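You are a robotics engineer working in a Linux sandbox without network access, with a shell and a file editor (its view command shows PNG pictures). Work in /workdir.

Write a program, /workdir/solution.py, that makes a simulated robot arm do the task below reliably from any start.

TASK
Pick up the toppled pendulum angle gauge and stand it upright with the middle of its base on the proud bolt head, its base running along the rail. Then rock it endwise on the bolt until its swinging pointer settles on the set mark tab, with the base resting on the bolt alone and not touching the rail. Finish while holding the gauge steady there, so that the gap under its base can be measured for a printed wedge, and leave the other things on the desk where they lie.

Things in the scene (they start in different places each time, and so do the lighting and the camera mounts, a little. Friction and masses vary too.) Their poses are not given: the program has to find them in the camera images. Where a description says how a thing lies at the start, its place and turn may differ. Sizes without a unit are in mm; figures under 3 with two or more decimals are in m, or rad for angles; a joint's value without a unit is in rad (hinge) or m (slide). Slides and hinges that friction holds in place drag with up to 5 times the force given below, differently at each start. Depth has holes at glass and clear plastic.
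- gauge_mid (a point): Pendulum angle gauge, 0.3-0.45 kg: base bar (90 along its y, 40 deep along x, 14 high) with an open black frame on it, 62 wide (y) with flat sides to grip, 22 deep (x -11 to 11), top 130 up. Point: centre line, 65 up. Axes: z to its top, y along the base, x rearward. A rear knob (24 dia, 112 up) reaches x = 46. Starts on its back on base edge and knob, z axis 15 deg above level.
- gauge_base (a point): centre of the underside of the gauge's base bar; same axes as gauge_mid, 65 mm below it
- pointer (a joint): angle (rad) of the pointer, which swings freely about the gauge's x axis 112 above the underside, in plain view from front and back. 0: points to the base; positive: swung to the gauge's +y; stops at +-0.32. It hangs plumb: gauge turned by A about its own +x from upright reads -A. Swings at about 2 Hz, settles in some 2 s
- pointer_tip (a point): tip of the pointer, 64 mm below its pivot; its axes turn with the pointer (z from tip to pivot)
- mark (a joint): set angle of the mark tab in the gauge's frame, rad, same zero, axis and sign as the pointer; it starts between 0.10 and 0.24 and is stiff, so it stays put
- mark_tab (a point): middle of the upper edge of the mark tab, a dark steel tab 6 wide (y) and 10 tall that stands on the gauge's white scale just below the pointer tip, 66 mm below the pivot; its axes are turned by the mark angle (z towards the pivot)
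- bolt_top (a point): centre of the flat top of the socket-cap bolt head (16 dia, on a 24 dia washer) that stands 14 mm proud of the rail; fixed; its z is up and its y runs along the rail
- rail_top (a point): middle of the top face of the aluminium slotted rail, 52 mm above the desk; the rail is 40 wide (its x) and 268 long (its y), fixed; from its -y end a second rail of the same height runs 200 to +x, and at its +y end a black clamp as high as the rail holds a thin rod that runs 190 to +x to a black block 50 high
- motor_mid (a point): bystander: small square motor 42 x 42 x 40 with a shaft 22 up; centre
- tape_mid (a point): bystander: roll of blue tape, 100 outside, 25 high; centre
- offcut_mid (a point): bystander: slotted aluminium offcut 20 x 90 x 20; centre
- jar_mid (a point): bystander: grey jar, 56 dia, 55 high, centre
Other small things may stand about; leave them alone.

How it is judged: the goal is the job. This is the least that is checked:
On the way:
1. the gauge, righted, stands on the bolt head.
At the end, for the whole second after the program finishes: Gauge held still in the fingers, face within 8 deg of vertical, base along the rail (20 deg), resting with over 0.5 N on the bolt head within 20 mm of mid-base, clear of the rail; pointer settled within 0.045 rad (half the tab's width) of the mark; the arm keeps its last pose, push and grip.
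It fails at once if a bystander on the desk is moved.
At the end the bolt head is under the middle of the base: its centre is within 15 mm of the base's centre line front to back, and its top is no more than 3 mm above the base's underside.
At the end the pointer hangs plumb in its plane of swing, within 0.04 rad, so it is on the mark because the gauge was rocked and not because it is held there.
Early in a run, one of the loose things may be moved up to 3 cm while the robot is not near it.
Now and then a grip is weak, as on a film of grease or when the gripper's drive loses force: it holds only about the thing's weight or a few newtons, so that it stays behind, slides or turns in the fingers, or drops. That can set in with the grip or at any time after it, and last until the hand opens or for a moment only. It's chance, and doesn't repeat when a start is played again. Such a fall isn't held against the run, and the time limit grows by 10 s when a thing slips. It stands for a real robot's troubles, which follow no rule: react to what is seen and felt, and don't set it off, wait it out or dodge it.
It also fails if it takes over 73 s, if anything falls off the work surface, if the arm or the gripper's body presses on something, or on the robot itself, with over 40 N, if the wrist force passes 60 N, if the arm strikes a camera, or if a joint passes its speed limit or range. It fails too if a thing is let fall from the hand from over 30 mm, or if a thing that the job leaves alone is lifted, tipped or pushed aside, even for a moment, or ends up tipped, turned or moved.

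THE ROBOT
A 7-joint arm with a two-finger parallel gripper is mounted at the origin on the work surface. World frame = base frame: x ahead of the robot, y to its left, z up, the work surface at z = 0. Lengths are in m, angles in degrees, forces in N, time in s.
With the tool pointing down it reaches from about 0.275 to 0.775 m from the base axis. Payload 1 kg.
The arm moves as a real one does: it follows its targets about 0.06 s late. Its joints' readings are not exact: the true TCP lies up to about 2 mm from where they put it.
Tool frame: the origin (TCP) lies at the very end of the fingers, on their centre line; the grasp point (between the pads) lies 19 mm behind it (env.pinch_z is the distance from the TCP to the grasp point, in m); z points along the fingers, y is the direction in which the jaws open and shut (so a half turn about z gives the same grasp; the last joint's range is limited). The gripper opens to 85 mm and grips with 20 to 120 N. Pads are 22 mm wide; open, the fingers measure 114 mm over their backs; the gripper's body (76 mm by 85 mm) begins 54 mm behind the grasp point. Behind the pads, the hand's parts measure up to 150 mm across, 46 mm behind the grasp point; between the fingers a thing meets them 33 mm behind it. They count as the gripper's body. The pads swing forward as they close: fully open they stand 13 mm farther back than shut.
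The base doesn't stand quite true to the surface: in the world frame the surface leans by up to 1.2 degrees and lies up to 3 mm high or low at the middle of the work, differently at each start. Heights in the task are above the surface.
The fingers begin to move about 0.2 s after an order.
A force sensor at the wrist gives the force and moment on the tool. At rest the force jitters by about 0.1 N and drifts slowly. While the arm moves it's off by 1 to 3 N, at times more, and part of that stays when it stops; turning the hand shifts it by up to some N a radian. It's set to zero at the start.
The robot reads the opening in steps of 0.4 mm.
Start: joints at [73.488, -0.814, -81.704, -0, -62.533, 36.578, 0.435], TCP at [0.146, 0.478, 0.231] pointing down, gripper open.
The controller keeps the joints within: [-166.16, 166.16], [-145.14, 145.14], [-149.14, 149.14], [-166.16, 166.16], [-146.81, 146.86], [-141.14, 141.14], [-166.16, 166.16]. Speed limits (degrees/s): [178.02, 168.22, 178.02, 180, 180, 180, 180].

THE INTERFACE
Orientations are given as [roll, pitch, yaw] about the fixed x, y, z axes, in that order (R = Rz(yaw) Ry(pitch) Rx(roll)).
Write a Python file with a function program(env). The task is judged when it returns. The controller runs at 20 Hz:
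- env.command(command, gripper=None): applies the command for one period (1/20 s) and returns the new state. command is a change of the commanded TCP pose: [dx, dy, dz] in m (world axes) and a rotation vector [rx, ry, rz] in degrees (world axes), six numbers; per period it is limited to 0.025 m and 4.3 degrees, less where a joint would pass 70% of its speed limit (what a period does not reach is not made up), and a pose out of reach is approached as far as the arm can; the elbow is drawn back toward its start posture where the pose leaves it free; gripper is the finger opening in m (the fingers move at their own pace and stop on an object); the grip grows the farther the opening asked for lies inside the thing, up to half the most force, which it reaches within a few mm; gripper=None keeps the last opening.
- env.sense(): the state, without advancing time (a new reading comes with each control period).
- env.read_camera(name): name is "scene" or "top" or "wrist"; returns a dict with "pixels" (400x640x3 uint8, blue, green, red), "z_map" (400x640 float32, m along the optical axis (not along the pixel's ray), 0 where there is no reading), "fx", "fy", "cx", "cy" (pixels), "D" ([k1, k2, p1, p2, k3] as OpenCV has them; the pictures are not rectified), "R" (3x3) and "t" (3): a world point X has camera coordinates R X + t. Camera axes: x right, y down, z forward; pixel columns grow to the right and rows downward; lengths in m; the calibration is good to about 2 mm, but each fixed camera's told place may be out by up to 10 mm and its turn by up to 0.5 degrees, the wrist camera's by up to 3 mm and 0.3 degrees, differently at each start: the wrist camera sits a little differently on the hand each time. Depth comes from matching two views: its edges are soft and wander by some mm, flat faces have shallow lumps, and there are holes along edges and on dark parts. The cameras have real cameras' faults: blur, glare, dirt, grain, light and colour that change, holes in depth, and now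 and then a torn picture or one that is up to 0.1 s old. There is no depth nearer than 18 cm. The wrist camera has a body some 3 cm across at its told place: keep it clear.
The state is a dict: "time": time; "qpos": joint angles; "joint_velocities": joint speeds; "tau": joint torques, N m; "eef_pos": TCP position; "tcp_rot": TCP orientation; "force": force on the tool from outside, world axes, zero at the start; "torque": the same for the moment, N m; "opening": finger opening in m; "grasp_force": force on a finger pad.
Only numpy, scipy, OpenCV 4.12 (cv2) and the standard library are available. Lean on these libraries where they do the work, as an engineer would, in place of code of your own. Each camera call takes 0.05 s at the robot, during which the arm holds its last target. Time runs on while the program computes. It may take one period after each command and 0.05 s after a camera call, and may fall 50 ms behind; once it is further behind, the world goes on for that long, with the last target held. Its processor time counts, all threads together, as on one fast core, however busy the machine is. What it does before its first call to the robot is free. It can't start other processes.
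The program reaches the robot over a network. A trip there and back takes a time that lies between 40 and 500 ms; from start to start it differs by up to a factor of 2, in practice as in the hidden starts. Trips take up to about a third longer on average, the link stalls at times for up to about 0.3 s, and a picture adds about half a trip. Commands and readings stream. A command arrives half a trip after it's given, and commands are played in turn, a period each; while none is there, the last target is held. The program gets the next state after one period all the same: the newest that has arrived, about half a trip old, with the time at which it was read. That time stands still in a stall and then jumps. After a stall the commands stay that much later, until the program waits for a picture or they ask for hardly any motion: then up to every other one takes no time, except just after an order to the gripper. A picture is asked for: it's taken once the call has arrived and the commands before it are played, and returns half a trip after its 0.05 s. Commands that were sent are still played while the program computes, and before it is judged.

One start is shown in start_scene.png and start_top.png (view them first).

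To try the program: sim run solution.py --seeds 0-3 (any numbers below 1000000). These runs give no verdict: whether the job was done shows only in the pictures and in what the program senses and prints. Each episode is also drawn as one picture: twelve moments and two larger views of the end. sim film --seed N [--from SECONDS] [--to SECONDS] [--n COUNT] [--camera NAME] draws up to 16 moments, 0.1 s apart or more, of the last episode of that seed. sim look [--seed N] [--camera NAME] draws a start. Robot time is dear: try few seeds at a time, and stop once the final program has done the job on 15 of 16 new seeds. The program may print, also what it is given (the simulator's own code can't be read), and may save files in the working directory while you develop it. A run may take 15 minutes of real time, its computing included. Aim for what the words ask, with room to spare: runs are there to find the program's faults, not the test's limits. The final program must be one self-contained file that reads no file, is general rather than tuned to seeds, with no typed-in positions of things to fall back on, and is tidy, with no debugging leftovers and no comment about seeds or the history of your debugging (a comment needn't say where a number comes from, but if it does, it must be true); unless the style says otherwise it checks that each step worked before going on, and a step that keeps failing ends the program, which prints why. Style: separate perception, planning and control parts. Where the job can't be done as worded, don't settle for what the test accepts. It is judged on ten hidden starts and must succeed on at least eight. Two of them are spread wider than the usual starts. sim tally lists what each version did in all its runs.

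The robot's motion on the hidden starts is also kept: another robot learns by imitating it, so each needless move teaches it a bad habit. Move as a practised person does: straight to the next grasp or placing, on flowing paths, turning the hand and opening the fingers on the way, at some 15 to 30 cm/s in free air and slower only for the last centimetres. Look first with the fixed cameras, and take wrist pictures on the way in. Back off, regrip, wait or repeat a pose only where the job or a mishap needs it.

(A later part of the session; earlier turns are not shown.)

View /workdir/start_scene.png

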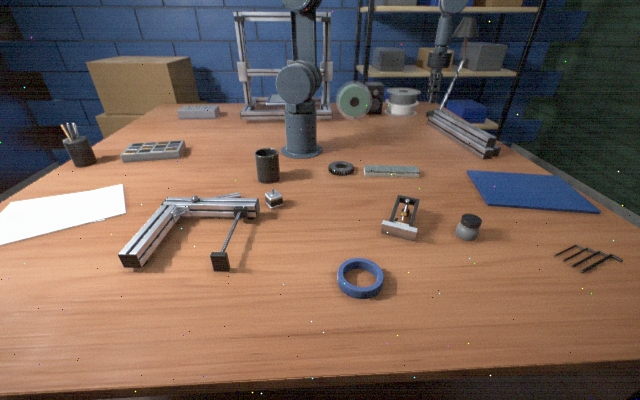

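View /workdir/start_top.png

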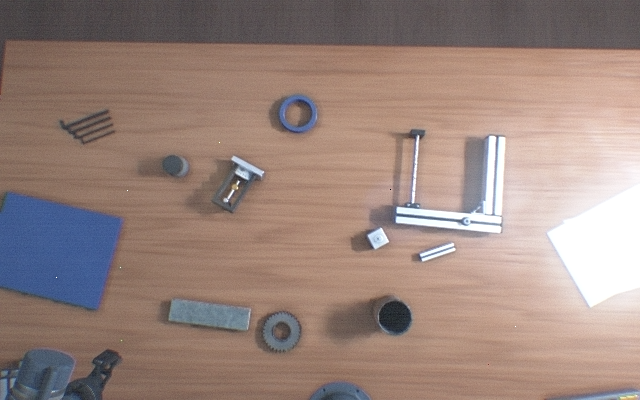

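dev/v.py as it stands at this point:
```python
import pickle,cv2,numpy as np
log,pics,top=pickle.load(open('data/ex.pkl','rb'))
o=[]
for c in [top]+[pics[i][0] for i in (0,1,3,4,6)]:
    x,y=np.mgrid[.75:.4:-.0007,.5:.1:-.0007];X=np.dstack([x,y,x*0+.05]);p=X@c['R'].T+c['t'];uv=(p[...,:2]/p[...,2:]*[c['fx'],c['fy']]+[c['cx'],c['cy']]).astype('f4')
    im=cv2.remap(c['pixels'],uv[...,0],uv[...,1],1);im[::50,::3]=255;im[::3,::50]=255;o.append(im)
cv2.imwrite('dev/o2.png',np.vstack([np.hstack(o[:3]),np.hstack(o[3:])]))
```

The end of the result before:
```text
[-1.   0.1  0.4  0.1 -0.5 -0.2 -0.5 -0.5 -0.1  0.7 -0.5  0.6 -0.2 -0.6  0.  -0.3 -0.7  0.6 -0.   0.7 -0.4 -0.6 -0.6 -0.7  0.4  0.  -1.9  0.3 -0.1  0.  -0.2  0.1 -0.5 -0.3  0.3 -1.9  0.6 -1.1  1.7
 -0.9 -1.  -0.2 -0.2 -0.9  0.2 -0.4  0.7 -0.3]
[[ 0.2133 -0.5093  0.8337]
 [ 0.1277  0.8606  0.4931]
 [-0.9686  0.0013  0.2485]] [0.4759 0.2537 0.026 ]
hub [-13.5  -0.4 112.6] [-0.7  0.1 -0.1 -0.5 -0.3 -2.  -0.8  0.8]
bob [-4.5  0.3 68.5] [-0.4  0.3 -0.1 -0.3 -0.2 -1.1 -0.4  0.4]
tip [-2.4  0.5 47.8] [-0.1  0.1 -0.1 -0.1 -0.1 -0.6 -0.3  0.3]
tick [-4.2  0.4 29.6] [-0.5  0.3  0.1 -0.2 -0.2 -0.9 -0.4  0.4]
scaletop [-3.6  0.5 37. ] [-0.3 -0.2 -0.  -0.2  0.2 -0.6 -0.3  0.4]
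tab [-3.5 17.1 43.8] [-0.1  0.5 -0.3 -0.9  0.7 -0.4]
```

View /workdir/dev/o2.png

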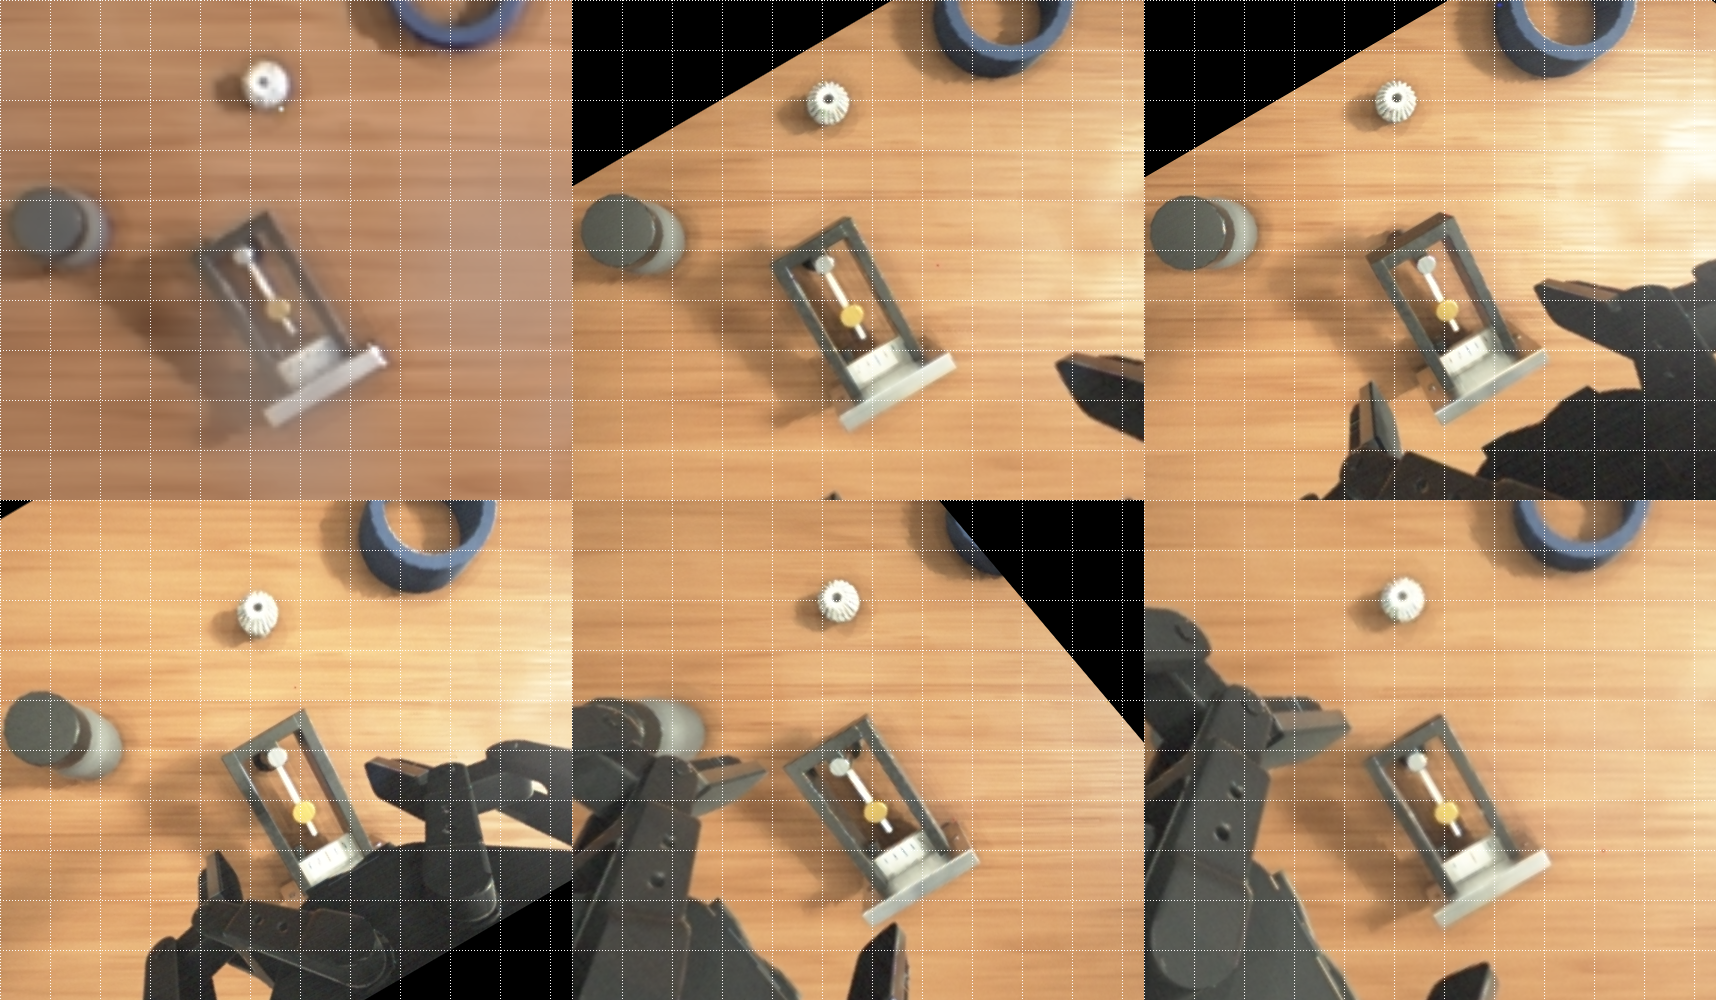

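```bash
cd /workdir; cat > dev/v.py <<'E'
import pickle,cv2,numpy as np
log,pics,top=pickle.load(open('data/ex.pkl','rb'))
o=[]
yaw=np.radians(-14);R=np.array([[np.cos(yaw),-np.sin(yaw),0],[np.sin(yaw),np.cos(yaw),0],[0,0,1]])
for c in [top]+[pics[i][0] for i in (7,10)]:
    z=c['z_map'];v,u=np.mgrid[:400,:640]
    P=np.dstack([(u-c['cx'])/c['fx']*z,(v-c['cy'])/c['fy']*z,z]);W=(P-c['t'])@c['R']
    m=(z>0)&(abs(W[...,2])<.03)&(W[...,0]>.2)&(W[...,0]<.85)&(abs(W[...,1])<.5)
    for i in range(5):
        A=np.c_[W[m][:,:2],np.ones(m.sum())];k=np.linalg.lstsq(A,W[m][:,2],rcond=None)[0];h=W[...,2]-W[...,:2]@k[:2]-k[2];m&=abs(h)<.012-i*.002
    x,y=np.mgrid[.26:-.04:-.0004,.16:-.16:-.0004];X=np.dstack([x,y,x*0])@R.T+[.628,-.228,0];X[...,2]=X[...,:2]@k[:2]+k[2]+.052
    p=X@c['R'].T+c['t'];uv=(p[...,:2]/p[...,2:]*[c['fx'],c['fy']]+[c['cx'],c['cy']]).astype('f4')
    im=cv2.remap(c['pixels'],uv[...,0],uv[...,1],2);im[::50,::4]=(255,0,0);im[::4,::50]=(255,0,0)
    hh=cv2.applyColorMap(np.clip((cv2.remap(h.astype('f4'),uv[...,0],uv[...,1],0)-.03)/.04*255,0,255).astype('u1'),cv2.COLORMAP_TURBO)
    o.append(np.vstack([im,hh]))
cv2.imwrite('dev/o2.png',np.hstack(o))
E
python3 dev/v.py
```

View /workdir/dev/o2.png

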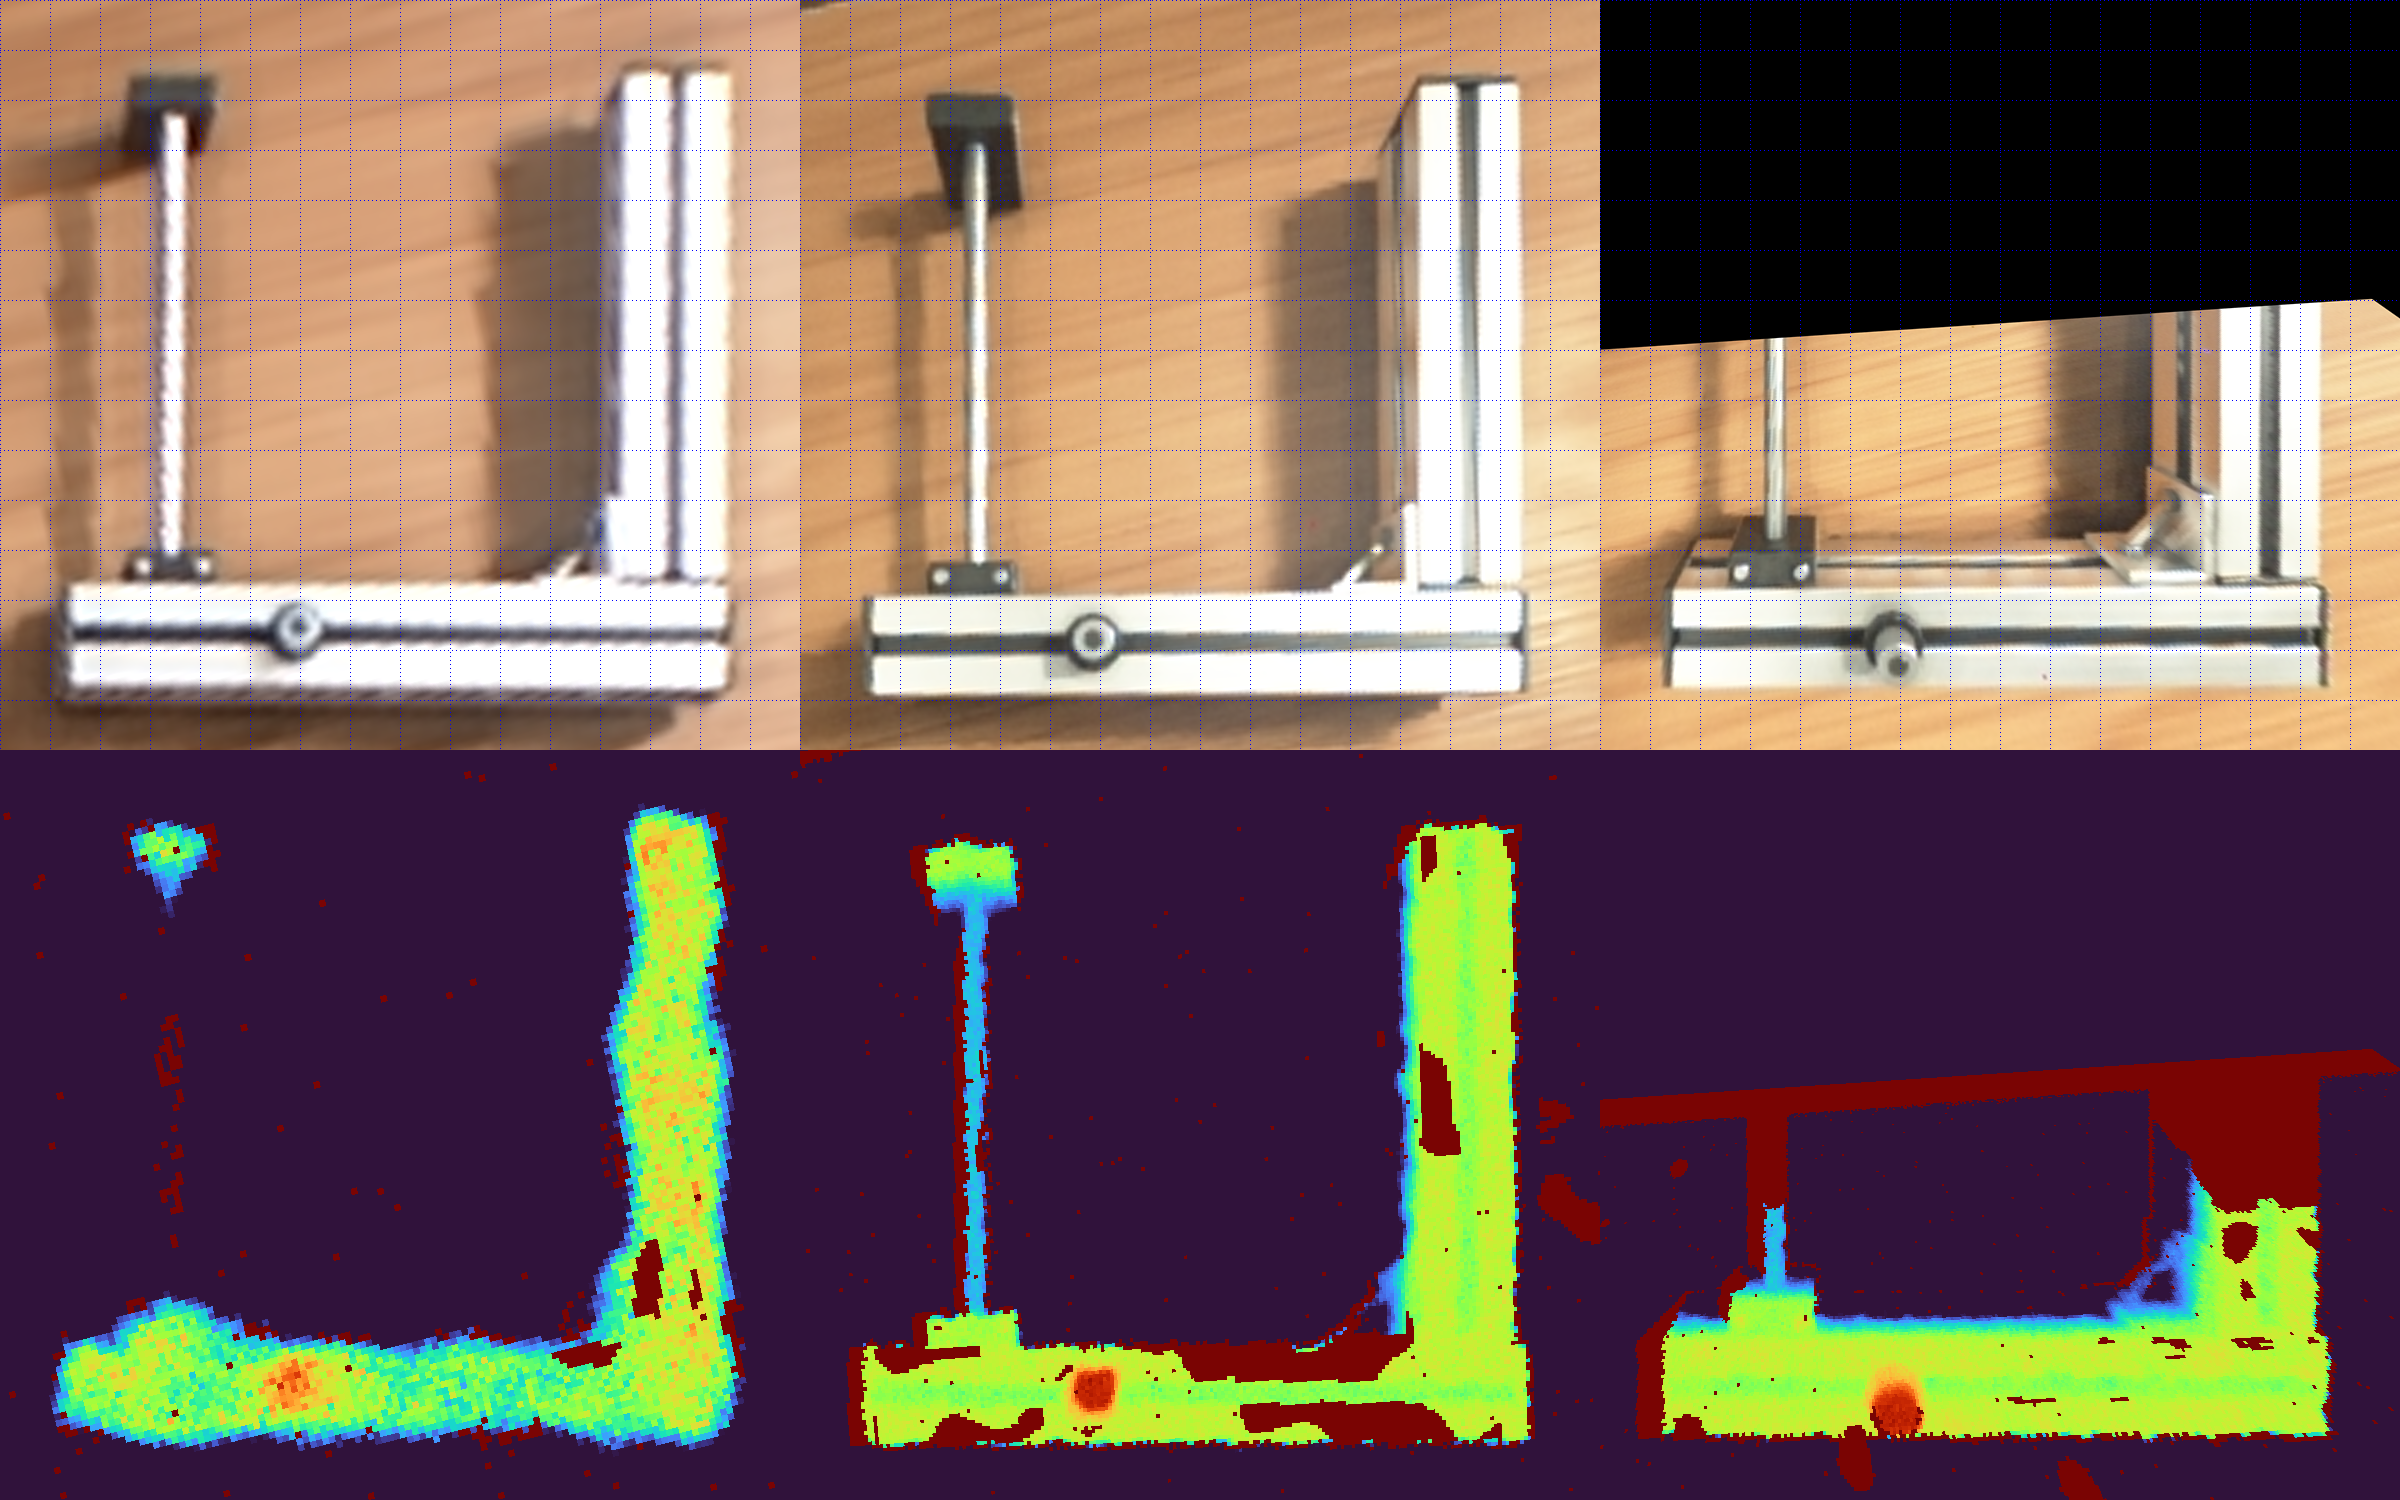

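```bash
cd /workdir; cat > dev/p1.py <<'E'
"""Stand the toppled angle gauge on the bolt head and rock it until its pointer is on the mark.

Parts: shapes, perception, planning, control, and the job that ties them together.
Poses are 4x4 matrices, lengths are in m and angles in rad; shapes are written in mm.
"""
import itertools
from collections import namedtuple
from functools import cached_property

import cv2
import numpy as np
from scipy.interpolate import BSpline
from scipy.ndimage import map_coordinates, maximum_filter1d, uniform_filter1d
from scipy.optimize import minimize
from scipy.spatial.transform import Rotation

cv2.setNumThreads(1)
MM = 1e-3
DEG = np.pi / 180
inv = np.linalg.inv


class Failure(Exception):
    """A step cannot be done, and the program ends."""


class Mishap(Exception):
    """A step went wrong, and the gauge has to be picked up afresh."""


# ======================================================================== shapes

def pose(x=0.0, y=0.0, z=0.0, yaw=0.0, pitch=0.0, roll=0.0):
    """A shift and the turn Rz(yaw) Rx(roll) Ry(pitch); arrays give a stack of poses."""
    values = np.stack(np.broadcast_arrays(x, y, z, yaw, roll, pitch), -1).astype(float)
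    flat = values.reshape(-1, 6)
    T = np.tile(np.eye(4), (len(flat), 1, 1))
    T[:, :3, 3] = flat[:, :3]
    T[:, :3, :3] = Rotation.from_euler("ZXY", flat[:, 3:]).as_matrix()
    return T.reshape(values.shape[:-1] + (4, 4))


def coordinates(T):
    """The arguments of pose() that give T."""
    yaw, roll, pitch = Rotation.from_matrix(T[:3, :3]).as_euler("ZXY")
    return np.r_[T[:3, 3], yaw, pitch, roll]


def turned(T, vectors):
    return vectors @ np.swapaxes(T[..., :3, :3], -1, -2)


def placed(T, points):
    return turned(T, points) + T[..., None, :3, 3]


def about(point, T):
    """The motion T, with its turn made about a point."""
    return pose(*point) @ T @ pose(*-np.asarray(point))


def wrapped(angle):
    return (angle + np.pi) % (2 * np.pi) - np.pi


class Solid:
    """A union of boxes, each given as (x0, x1, y0, y1, z0, z1)."""

    def __init__(self, *boxes):
        self.boxes = boxes
        self.low, self.high = np.array(boxes, float).reshape(-1, 3, 2).transpose(2, 0, 1) * MM
        self.corners = MM * np.array([corner for box in boxes for corner in
                                      itertools.product(box[:2], box[2:4], box[4:])])

    def distances(self, points):
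        """Signed distance of each point from each box."""
        gap = np.maximum(self.low - points[..., None, :], points[..., None, :] - self.high)
        return np.linalg.norm(np.maximum(gap, 0), axis=-1) + np.minimum(gap.max(-1), 0)

    def distance(self, points):
        return self.distances(points).min(-1)

    def hides(self, eye, points):
        """Whether the solid stands between the eye and each point."""
        ray = (eye - points)[:, None] + 1e-9
        a = (self.low + 0.2 * MM - points[:, None]) / ray
        b = (self.high - 0.2 * MM - points[:, None]) / ray
        return (np.maximum(np.minimum(a, b).max(-1), 0)
                < np.minimum(np.maximum(a, b).min(-1), 1)).any(-1)

    def edges(self, spacing):
        """Samples of the free edges, as rows of point and direction."""
        found = []
        for k, box in enumerate(self.boxes):
            for first, second in itertools.combinations(
                    itertools.product(box[:2], box[2:4], box[4:]), 2):
                if np.count_nonzero(np.subtract(first, second)) == 1:
                    samples = line(first, second, spacing)
                    others = np.delete(self.distances(samples[:, :3]), k, axis=1)
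                    found.append(samples[(others > 0.3 * MM).all(1)])
        return np.vstack(found)


def line(first, second, spacing):
    span = np.subtract(second, first)
    count = max(1, round(np.linalg.norm(span) / spacing))
    points = first + np.outer((np.arange(count) + 0.5) / count, span)
    return np.hstack([points * MM, np.tile(span / np.linalg.norm(span), (count, 1))])


def circle(centre, radius, axis, count):
    angle = np.arange(count) * 2 * np.pi / count
    outward = np.insert(np.c_[np.cos(angle), np.sin(angle)], axis, 0, axis=1)
    along = np.insert(np.c_[-np.sin(angle), np.cos(angle)], axis, 0, axis=1)
    return np.hstack([(centre + radius * outward) * MM, along])


def moved(T, edges):
    return np.concatenate([placed(T, edges[:, :3]), turned(T, edges[:, 3:])], -1)


# The gauge, from the middle of the underside of its base.
FRAME = Solid((-20, 20, -45, 45, 0, 14), (-11, 11, -31, -23, 14, 130), (-11, 11, 23, 31, 14, 130),
              (-11, 11, -23, 23, 121, 130), (-3, 3, -23, 23, 14, 36))
GAUGE = Solid(*FRAME.boxes, (-13, 28, -5, 5, 107, 121), (28, 46, -10, 10, 101, 123))
GAUGE_EDGES = np.vstack([FRAME.edges(4), circle((-13.5, 0, 112), 6.5, 0, 12)])
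GAUGE_WIDTH = 62 * MM
GAUGE_MID = np.array([0, 0, 65]) * MM
PIVOT = np.array([0, 0, 112]) * MM
BOB = np.array([-4.5, 0, 68]) * MM
POINTER_EDGES = np.vstack([circle(BOB / MM, 8, 0, 20)]
                          + [line((-2, y, low), (-2, y, high), 2) for y in (-2, 2)
                             for low, high in ((48, 59), (77, 104))])
TAB_EDGES = Solid((-3, 3, -3, 3, 36, 46)).edges(1)
# How the gauge can rest on the desk, with its middle over the origin.
BACK_PITCH = np.arctan2(100, 26)
ON_BACK = pose(x=-65 * MM * np.sin(BACK_PITCH), z=20 * MM * np.sin(BACK_PITCH), pitch=BACK_PITCH)
UPRIGHT = pose()

# The rail, from the middle of its top face.
RAIL_HEIGHT = 52 * MM
RAIL = Solid((-20, 20, -134, 134, -52, 0), (20, 222, -130, -90, -52, 0), (20, 33, 72, 108, -30, 0),
             (33, 206, 86, 94, -19, -11), (206, 220, 73, 107, -52, -2))
RAIL_EDGES = np.vstack(
    [line((x, -130, 0), (x, 130, 0), 8) for x in (-20, -4, 4, 20)]
    + [line((22, y, 0), (222, y, 0), 8) for y in (-130, -114, -106, -90)]
    + [line((-20, y, 0), (20, y, 0), 4) for y in (-130, 130)]
    + [line((222, -130, 0), (222, -90, 0), 3), line((33, 72, 0), (33, 108, 0), 4),
       line((220, 73, -2), (220, 107, -2), 3)]
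    + [line((35, y, -15), (204, y, -15), 10) for y in (86, 94)])
BOLT_HEIGHT = 14 * MM
BOLT_RADIUS = 8 * MM
BOLT_EDGES = np.vstack([circle((0, 0, 2), 12, 2, 24), circle((0, 0, 14), 8, 2, 16)])

# The hand in the tool frame: the room that it takes, and what it hides from the wrist camera.
HAND = Solid((-12, 12, 40, 58, -50, -5), (-12, 12, -58, -40, -50, -5), (-20, 20, -75, 75, -125, -52),
             (-38, 38, -43, 43, -230, -73), (52, 92, -34, 6, -165, -125))
HAND_SHADE = Solid((-13, 13, 31, 62, -55, -3), (-13, 13, -62, -31, -55, -3),
                   (-20, 20, 22, 75, -110, -52), (-20, 20, -75, -22, -110, -52),
                   (-20, 20, -45, 45, -130, -82))
PAD = np.array([0, 0, -24]) * MM  # the middle of the pads when they hold the gauge


# ======================================================================== perception

Fit = namedtuple("Fit", "pose score")


class Picture:
    """One camera picture; `tool` is where the hand was, if it is a wrist picture."""

    def __init__(self, shot, tool=None):
        self.shot, self.tool = shot, tool
        self.view = np.eye(4)
        self.view[:3, :3], self.view[:3, 3] = shot["R"], shot["t"]
        self.eye = inv(self.view)[:3, 3]
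        self.focus = np.array([shot["fx"], shot["fy"]])
        self.centre = np.array([shot["cx"], shot["cy"]])
        self.pixels, self.depth = shot["pixels"], shot["z_map"]
        if np.any(shot["D"]):
            K = np.array([[shot["fx"], 0, shot["cx"]], [0, shot["fy"], shot["cy"]], [0, 0, 1]])
            maps = cv2.initUndistortRectifyMap(K, shot["D"], None, K, self.depth.shape[::-1],
                                               cv2.CV_32FC1)
            self.pixels = cv2.remap(self.pixels, *maps, cv2.INTER_LINEAR)
            self.depth = cv2.remap(self.depth, *maps, cv2.INTER_NEAREST)

    @cached_property
    def cloud(self):
        v, u = np.nonzero(self.depth)
        rays = np.c_[(np.c_[u, v] - self.centre) / self.focus, np.ones(len(u))]
        return placed(inv(self.view), rays * self.depth[v, u, None])

    @cached_property
    def edge_field(self):
        """Colour edges as doubled-angle vectors, about 1 long on the crest of any clear edge."""
        image = cv2.GaussianBlur(self.pixels.astype(np.float32), (0, 0), 0.7)
        gx, gy = (cv2.Sobel(image, -1, *order, scale=1 / 8) for order in ((1, 0), (0, 1)))
        xx, yy, xy = (cv2.transform(p, np.ones((1, 3))) for p in (gx * gx, gy * gy, gx * gy))
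        grain = 4 * np.median((xx + yy)[::4, ::4]) + 10
        strongest = cv2.dilate(xx + yy, np.ones((3, 3))) + grain
        return np.dstack([xx - yy, 2 * xy]) / strongest[..., None]

    def project(self, points):
        local = placed(self.view, points)
        return local[..., :2] / np.maximum(local[..., 2:], 0.01) * self.focus + self.centre

    def shows(self, points, *solids):
        """Which points are in the picture, and hidden by neither the hand nor a (solid, pose)."""
        uv = self.project(points)
        seen = ((uv > 2) & (uv < np.array(self.depth.shape[::-1]) - 3)).all(1)
        if self.tool is not None:
            solids += ((HAND_SHADE, self.tool),)
        for solid, T in solids:
            seen &= ~solid.hides(placed(inv(T), self.eye[None])[0], placed(inv(T), points))
        return seen

    def visible(self, edges, T, *solids):
        return edges[self.shows(placed(T, edges[:, :3]), *solids)]

    def matcher(self, blur=0.0):
        """A function that tells how well edges, at each of some poses, lie on the picture's."""
        field = self.edge_field
        if blur:
            field = cv2.GaussianBlur(field, (0, 0), blur)

        def match(edges, poses):
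            local = moved(self.view @ poses, edges)
            flat = local[..., :2] / np.maximum(local[..., 2:3], 0.01)
            du, dv = np.moveaxis(local[..., 3:5] - flat * local[..., 5:], -1, 0)
            uv = (flat * self.focus + self.centre).astype(np.float32)
            found = cv2.remap(field, uv.reshape(-1, len(edges), 2), None, cv2.INTER_LINEAR)
            found = found.reshape(uv.shape)
            return np.mean((found[..., 0] * (dv * dv - du * du) - found[..., 1] * 2 * du * dv)
                           / (du * du + dv * dv + 1e-9), axis=-1)
        return match


def lattice(*axes):
    return np.stack(np.meshgrid(*axes, indexing="ij"), -1).reshape(-1, len(axes))


def span(reach, step):
    return np.arange(-round(reach / step), round(reach / step) + 1) * step


def polish(score, start, steps):
    """Climb a score from a start, with first steps of the given sizes."""
    simplex = np.vstack([np.zeros(len(start)), np.eye(len(start))])
    best = minimize(lambda u: -score(start + u * steps), simplex[0], method="Nelder-Mead",
                    options=dict(initial_simplex=simplex, xatol=0.08, fatol=0.002, maxfev=220))
    return start + best.x * steps, -best.fun


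def fit_edges(picture, edges, solid, place, tries, steps, blur, others=()):
    """Fit a shape whose pose is place(*values): try the given values, then polish the best."""
    def in_view(values):
        T = place(*values)
        return picture.visible(edges, T, (solid, T), *others)

    values = tries.mean(0)
    shown = in_view(values)
    if len(shown) < 30:
        return Fit(place(*values), 0.0)
    coarse, sharp = picture.matcher(blur), picture.matcher()
    values = tries[np.argmax(coarse(shown[::max(1, len(shown) // 90)], place(*tries.T)))]
    for match, scale in ((coarse, 1.0), (sharp, 0.5)):
        shown = in_view(values)
        if len(shown) < 30:
            return Fit(place(*values), 0.0)
        values, score = polish(lambda v: match(shown, place(*v)), values, np.multiply(steps, scale))
    return Fit(place(*values), score)


def find_desk(picture, near):
    """The pose of the desk's surface, fitted to what lies within the arm's reach of `near`."""
    points = picture.cloud[::7]
    points = points[(np.linalg.norm(points[:, :2] - near[:2], axis=1) < 0.4)
                    & (np.abs(points[:, 2]) < 0.04)]
    if len(points) < 500:
        return None
    terms = np.c_[points[:, :2], np.ones(len(points))]
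    plane = np.array([0, 0, np.median(points[:, 2])])
    for band in (0.02, 0.01, 0.006, 0.004):
        flat = np.abs(terms @ plane - points[:, 2]) < band
        plane = np.linalg.lstsq(terms[flat], points[flat, 2], rcond=None)[0]
    return pose(z=plane[2], pitch=-np.arctan(plane[0]), roll=np.arctan(plane[1]))


class HeightMap:
    """Heights above the desk, on a grid over the arm's reach."""
    CELL = 4 * MM
    CORNER = np.array([0.16, -0.68])
    SIZE = (190, 340)

    def __init__(self, picture, desk):
        self.desk = desk
        points = placed(inv(desk), picture.cloud)
        cells = np.round((points[:, :2] - self.CORNER) / self.CELL).astype(int)
        keep = ((cells >= 0) & (cells < self.SIZE)).all(1) & (np.abs(points[:, 2] - 0.07) < 0.085)
        index = np.ravel_multi_index(cells[keep].T, self.SIZE)
        count, total = (np.bincount(index, weights, np.prod(self.SIZE)).reshape(self.SIZE)
                        for weights in (None, points[keep, 2]))
        self.known = np.float32(count > 0)
        self.height = np.float32(total / np.maximum(count, 1))

    def obstacles(self):
        """World points on the tops of all things that stand on the desk."""
        cells = np.argwhere(cv2.medianBlur(self.height, 3) > 12 * MM)
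        return placed(self.desk, np.c_[cells * self.CELL + self.CORNER, self.height[tuple(cells.T)]])

    def matches(self, solid, rest, headings, count):
        """The places (x, y, heading) where a resting solid best explains the heights."""
        outline = placed(rest, solid.corners)
        reach = int(np.linalg.norm(outline[:, :2], axis=1).max() / self.CELL) + 4
        side = 2 * reach + 1
        shape = np.zeros((side, side), np.float32)
        grid = (lattice(np.arange(side), np.arange(side)) - reach) * self.CELL
        grid = grid[np.all((grid > outline[:, :2].min(0)) & (grid < outline[:, :2].max(0)), 1)]
        eye = placed(inv(rest), np.array([[0, 0, 100.0]]))[0]
        for level in np.arange(4 * MM, outline[:, 2].max(), 8 * MM):
            under = solid.hides(eye, placed(inv(rest), np.c_[grid, np.full(len(grid), level)]))
            shape[tuple(np.round(grid[under] / self.CELL).astype(int).T + reach)] += 8 * MM
        shape = cv2.GaussianBlur(shape, (0, 0), 1.0)
        window = cv2.dilate(np.float32(shape > 4 * MM), np.ones((5, 5)))
        planes = [cv2.copyMakeBorder(self.known * self.height ** power, *[reach] * 4,
                                     cv2.BORDER_CONSTANT) for power in (1, 2)]
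        found = []
        for heading in headings:
            turn = cv2.getRotationMatrix2D((reach, reach), heading / DEG, 1)
            expected, mask = (cv2.warpAffine(p, turn, (side, side)) for p in (shape, window))
            overlap = cv2.matchTemplate(planes[0], expected, cv2.TM_CCORR)
            energy = cv2.matchTemplate(planes[1], mask, cv2.TM_CCORR)
            likeness = 2 * overlap / (energy + np.sum(expected ** 2))
            _, best, _, cell = cv2.minMaxLoc(likeness)
            found.append((best, *(np.array(cell[::-1]) * self.CELL + self.CORNER), heading))
        distinct = []
        for _, *spot in sorted(found, reverse=True):
            if all(np.hypot(*np.subtract(spot, old)[:2]) > 0.03
                   or abs(wrapped(spot[2] - old[2])) > 25 * DEG for old in distinct):
                distinct.append(spot)
        return distinct[:count]


def search_gauge(picture, heights, rests):
    """Find the gauge anywhere on the desk; gives the fit and how it rests."""
    fits = []
    for rest in rests:
        for x, y, heading in heights.matches(GAUGE, rest, np.arange(0, 360, 15) * DEG, 3):
            tries = lattice(x + span(9 * MM, 3 * MM), y + span(9 * MM, 3 * MM),
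                            heading + span(12 * DEG, 4 * DEG))
            fit = fit_edges(picture, GAUGE_EDGES, GAUGE,
                            lambda u, v, yaw: heights.desk @ pose(u, v, 0, yaw) @ rest,
                            tries, (2 * MM, 2 * MM, 2 * DEG), 0.7)
            fits.append((fit, rest))
    return max(fits, key=lambda entry: entry[0].score)


def refine_gauge(picture, desk, gauge, rest):
    """Find the resting gauge in a close picture; it may lie some cm from where it was."""
    x, y, _, heading, _, _ = coordinates(inv(desk) @ gauge @ inv(rest))
    tries = lattice(x + span(48 * MM, 4 * MM), y + span(48 * MM, 4 * MM), [0],
                    heading + span(15 * DEG, 5 * DEG))
    return fit_edges(picture, GAUGE_EDGES, GAUGE, lambda *v: desk @ pose(*v) @ rest,
                     tries, (2 * MM, 2 * MM, 2 * MM, 2 * DEG), 1.5)


def search_rail(picture, heights):
    x, y, heading = heights.matches(RAIL, pose(z=RAIL_HEIGHT), span(60 * DEG, 5 * DEG), 1)[0]
    tries = lattice(x + span(10 * MM, 2 * MM), y + span(10 * MM, 2 * MM),
                    heading + span(4 * DEG, DEG))
    return fit_edges(picture, RAIL_EDGES, RAIL,
                     lambda u, v, yaw: heights.desk @ pose(u, v, RAIL_HEIGHT, yaw),
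                     tries, (MM, MM, 0.5 * DEG), 0.7)


def refine_rail(picture, desk, rail, gauge):
    """Find the rail in a wrist picture, past the held gauge."""
    x, y, _, heading, _, _ = coordinates(inv(desk) @ rail)
    tries = lattice(x + span(27 * MM, 3 * MM), y + span(27 * MM, 3 * MM),
                    heading + span(1.5 * DEG, 1.5 * DEG))
    return fit_edges(picture, RAIL_EDGES, RAIL,
                     lambda u, v, yaw: desk @ pose(u, v, RAIL_HEIGHT, yaw),
                     tries, (2 * MM, 2 * MM, 0.5 * DEG), 1.2, [(GAUGE, gauge)])


def find_bolt(picture, rail):
    """How far along the rail the bolt is: a bump in the depth with rings in the picture."""
    along = span(115 * MM, 0.5 * MM)
    points = placed(inv(rail), picture.cloud)
    points = points[(np.abs(points[:, 0]) < 10 * MM) & (np.abs(points[:, 1]) < 125 * MM)
                    & (np.abs(points[:, 2]) < 25 * MM)]
    if len(points) < 50:
        return Fit(pose(), 0.0)
    weights = np.exp(-0.5 * ((points[:, 1] - along[:, None]) / (6 * MM)) ** 2)
    bump = weights @ (points[:, 2] - np.median(points[:, 2])) / (weights.sum(1) + 1)
    score = picture.matcher()(BOLT_EDGES, rail @ pose(y=along)) + 0.5 * bump / BOLT_HEIGHT
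    return Fit(pose(y=along[np.argmax(score)], z=BOLT_HEIGHT), score.max())


def track_held(picture, grip, wide=False):
    """The gauge's pose in the tool frame. Between flat pads it can only slide and pitch."""
    hinge = placed(inv(grip), PAD[None])[0]

    def place(x, y, z, pitch, roll):
        return picture.tool @ grip @ about(hinge, pose(pitch=pitch, roll=roll)) @ pose(x, y, z)

    steps = (1.5 * MM, MM, 1.5 * MM, 1.5 * DEG, 0.5 * DEG)
    fit = fit_edges(picture, GAUGE_EDGES, GAUGE, place,
                    lattice(span(4 * MM, 2 * MM), span(4 * MM, 2 * MM), span(6 * MM, 3 * MM),
                            span(4 * DEG, 2 * DEG), [0]), steps, 1.5)
    return Fit(inv(picture.tool) @ fit.pose, fit.score)


def read_angle(picture, gauge, edges, angles):
    """The angle about the pivot at which a part of the gauge matches the picture, and how well."""
    scores = np.zeros(len(angles))
    match = picture.matcher()
    for k, angle in enumerate(angles):
        T = gauge @ about(PIVOT, pose(roll=angle))
        shown = picture.visible(edges, T, (GAUGE, gauge))
        if len(shown):
            scores[k] = match(shown, T) * len(shown) / len(edges)
    return angles[np.argmax(scores)], scores.max()
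E
cat > dev/t1.py <<'E'
import sys,pickle,time;sys.path.insert(0,'dev')
from p1 import *
def draw(p,items,s=3,box=None):
    im=cv2.resize(p.pixels,None,fx=s,fy=s,interpolation=cv2.INTER_CUBIC)
    for e,T,sol in items:
        e=p.visible(e,T,*sol)
        for u,v in (p.project(placed(T,e[:,:3]))+.5)*s-.5: cv2.circle(im,(int(round(u)),int(round(v))),1,(0,255,0),-1)
    return im if box is None else im[box[1]*s:box[3]*s,box[0]*s:box[2]*s]
if __name__=='__main__':
  o=[]
  for k in range(8):
    d=pickle.load(open(f'data/g{k}.pkl','rb'))
    for n in('top2','top'):
        t=time.time();p=Picture(d[n]);desk=find_desk(p,np.array([.5,0]));h=HeightMap(p,desk);t1=time.time()
        g,_=search_gauge(p,h,[ON_BACK]);t2=time.time();r=search_rail(p,h);b=find_bolt(p,r.pose);t3=time.time()
        print(k,'%.2f %.2f %.2f'%(t1-t,t2-t1,t3-t2),'%.2f %.2f %.2f'%(g.score,r.score,b.score),coordinates(g.pose)[:4].round(4),coordinates(r.pose@b.pose)[:4].round(4),b.pose[1,3].round(4))
    o.append(draw(p,[(GAUGE_EDGES,g.pose,[(GAUGE,g.pose)]),(RAIL_EDGES,r.pose,[(RAIL,r.pose)]),(BOLT_EDGES,r.pose@pose(y=b.pose[1,3]),[])],3,(170,60,500,260)))
  cv2.imwrite('dev/o.png',np.vstack([np.hstack(o[i:i+2]) for i in range(0,6,2)]))
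E
python3 dev/t1.py
```

View /workdir/dev/o.png

```text
0 0.23 0.26 0.23 0.42 0.63 0.62 [0.4778 0.2744 0.0253 0.5414] [ 0.6449 -0.1872  0.0662 -0.2483] 0.0435
0 0.09 0.16 0.19 0.42 0.63 0.62 [0.4779 0.2744 0.0251 0.5401] [ 0.6449 -0.1876  0.0663 -0.249 ] 0.043
1 0.13 0.15 0.19 0.47 0.69 0.56 [ 0.5246  0.2873  0.0113 -1.2411] [ 0.5269 -0.098   0.0586 -0.2168] -0.011
1 0.08 0.16 0.19 0.47 0.68 0.56 [ 0.5245  0.2874  0.0115 -1.2407] [ 0.5269 -0.098   0.0587 -0.2168] -0.011
2 0.10 0.15 0.20 0.43 0.67 0.56 [ 0.5844  0.2693  0.0143 -1.4063] [ 0.487  -0.0956  0.0604  0.2253] -0.008
2 0.09 0.15 0.18 0.43 0.67 0.54 [ 0.5844  0.2694  0.0141 -1.4058] [ 0.487  -0.0956  0.0604  0.225 ] -0.008
3 0.06 0.14 0.18 0.44 0.71 0.49 [0.4471 0.1635 0.0171 1.0637] [ 0.6239 -0.1522  0.0666  0.0411] -0.0055
3 0.08 0.14 0.18 0.44 0.71 0.63 [0.4471 0.1636 0.0168 1.0624] [ 0.624  -0.1522  0.0664  0.041 ] -0.0055
4 0.07 0.14 0.19 0.37 0.67 0.53 [0.598  0.239  0.0252 1.1895] [ 0.5946 -0.1389  0.0655 -0.2074] 0.0235
4 0.07 0.14 0.19 0.37 0.67 0.59 [0.598  0.2391 0.0249 1.1871] [ 0.5945 -0.1392  0.0657 -0.2076] 0.023
5 0.07 0.14 0.18 0.43 0.67 0.65 [ 0.4665  0.205   0.0302 -0.6819] [ 0.5499 -0.0718  0.0761 -0.0575] 0.014
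5 0.04 0.15 0.19 0.42 0.67 0.71 [ 0.4664  0.205   0.0301 -0.682 ] [ 0.55   -0.0722  0.076  -0.0577] 0.0135
6 0.09 0.16 0.19 0.45 0.68 0.56 [0.585  0.1768 0.0167 1.3998] [ 0.5143 -0.2542  0.0563 -0.1135] -0.012
6 0.08 0.14 0.19 0.45 0.68 0.54 [0.5849 0.1769 0.0163 1.3983] [ 0.5143 -0.2537  0.056  -0.1139] -0.0115
7 0.09 0.14 0.18 0.43 0.68 0.69 [0.4661 0.2514 0.016  1.3609] [ 0.6485 -0.0358  0.061  -0.1331] 0.0385
7 0.10 0.14 0.18 0.43 0.68 0.63 [0.466  0.2516 0.0154 1.3595] [ 0.6486 -0.0358  0.0606 -0.1335] 0.0385
```

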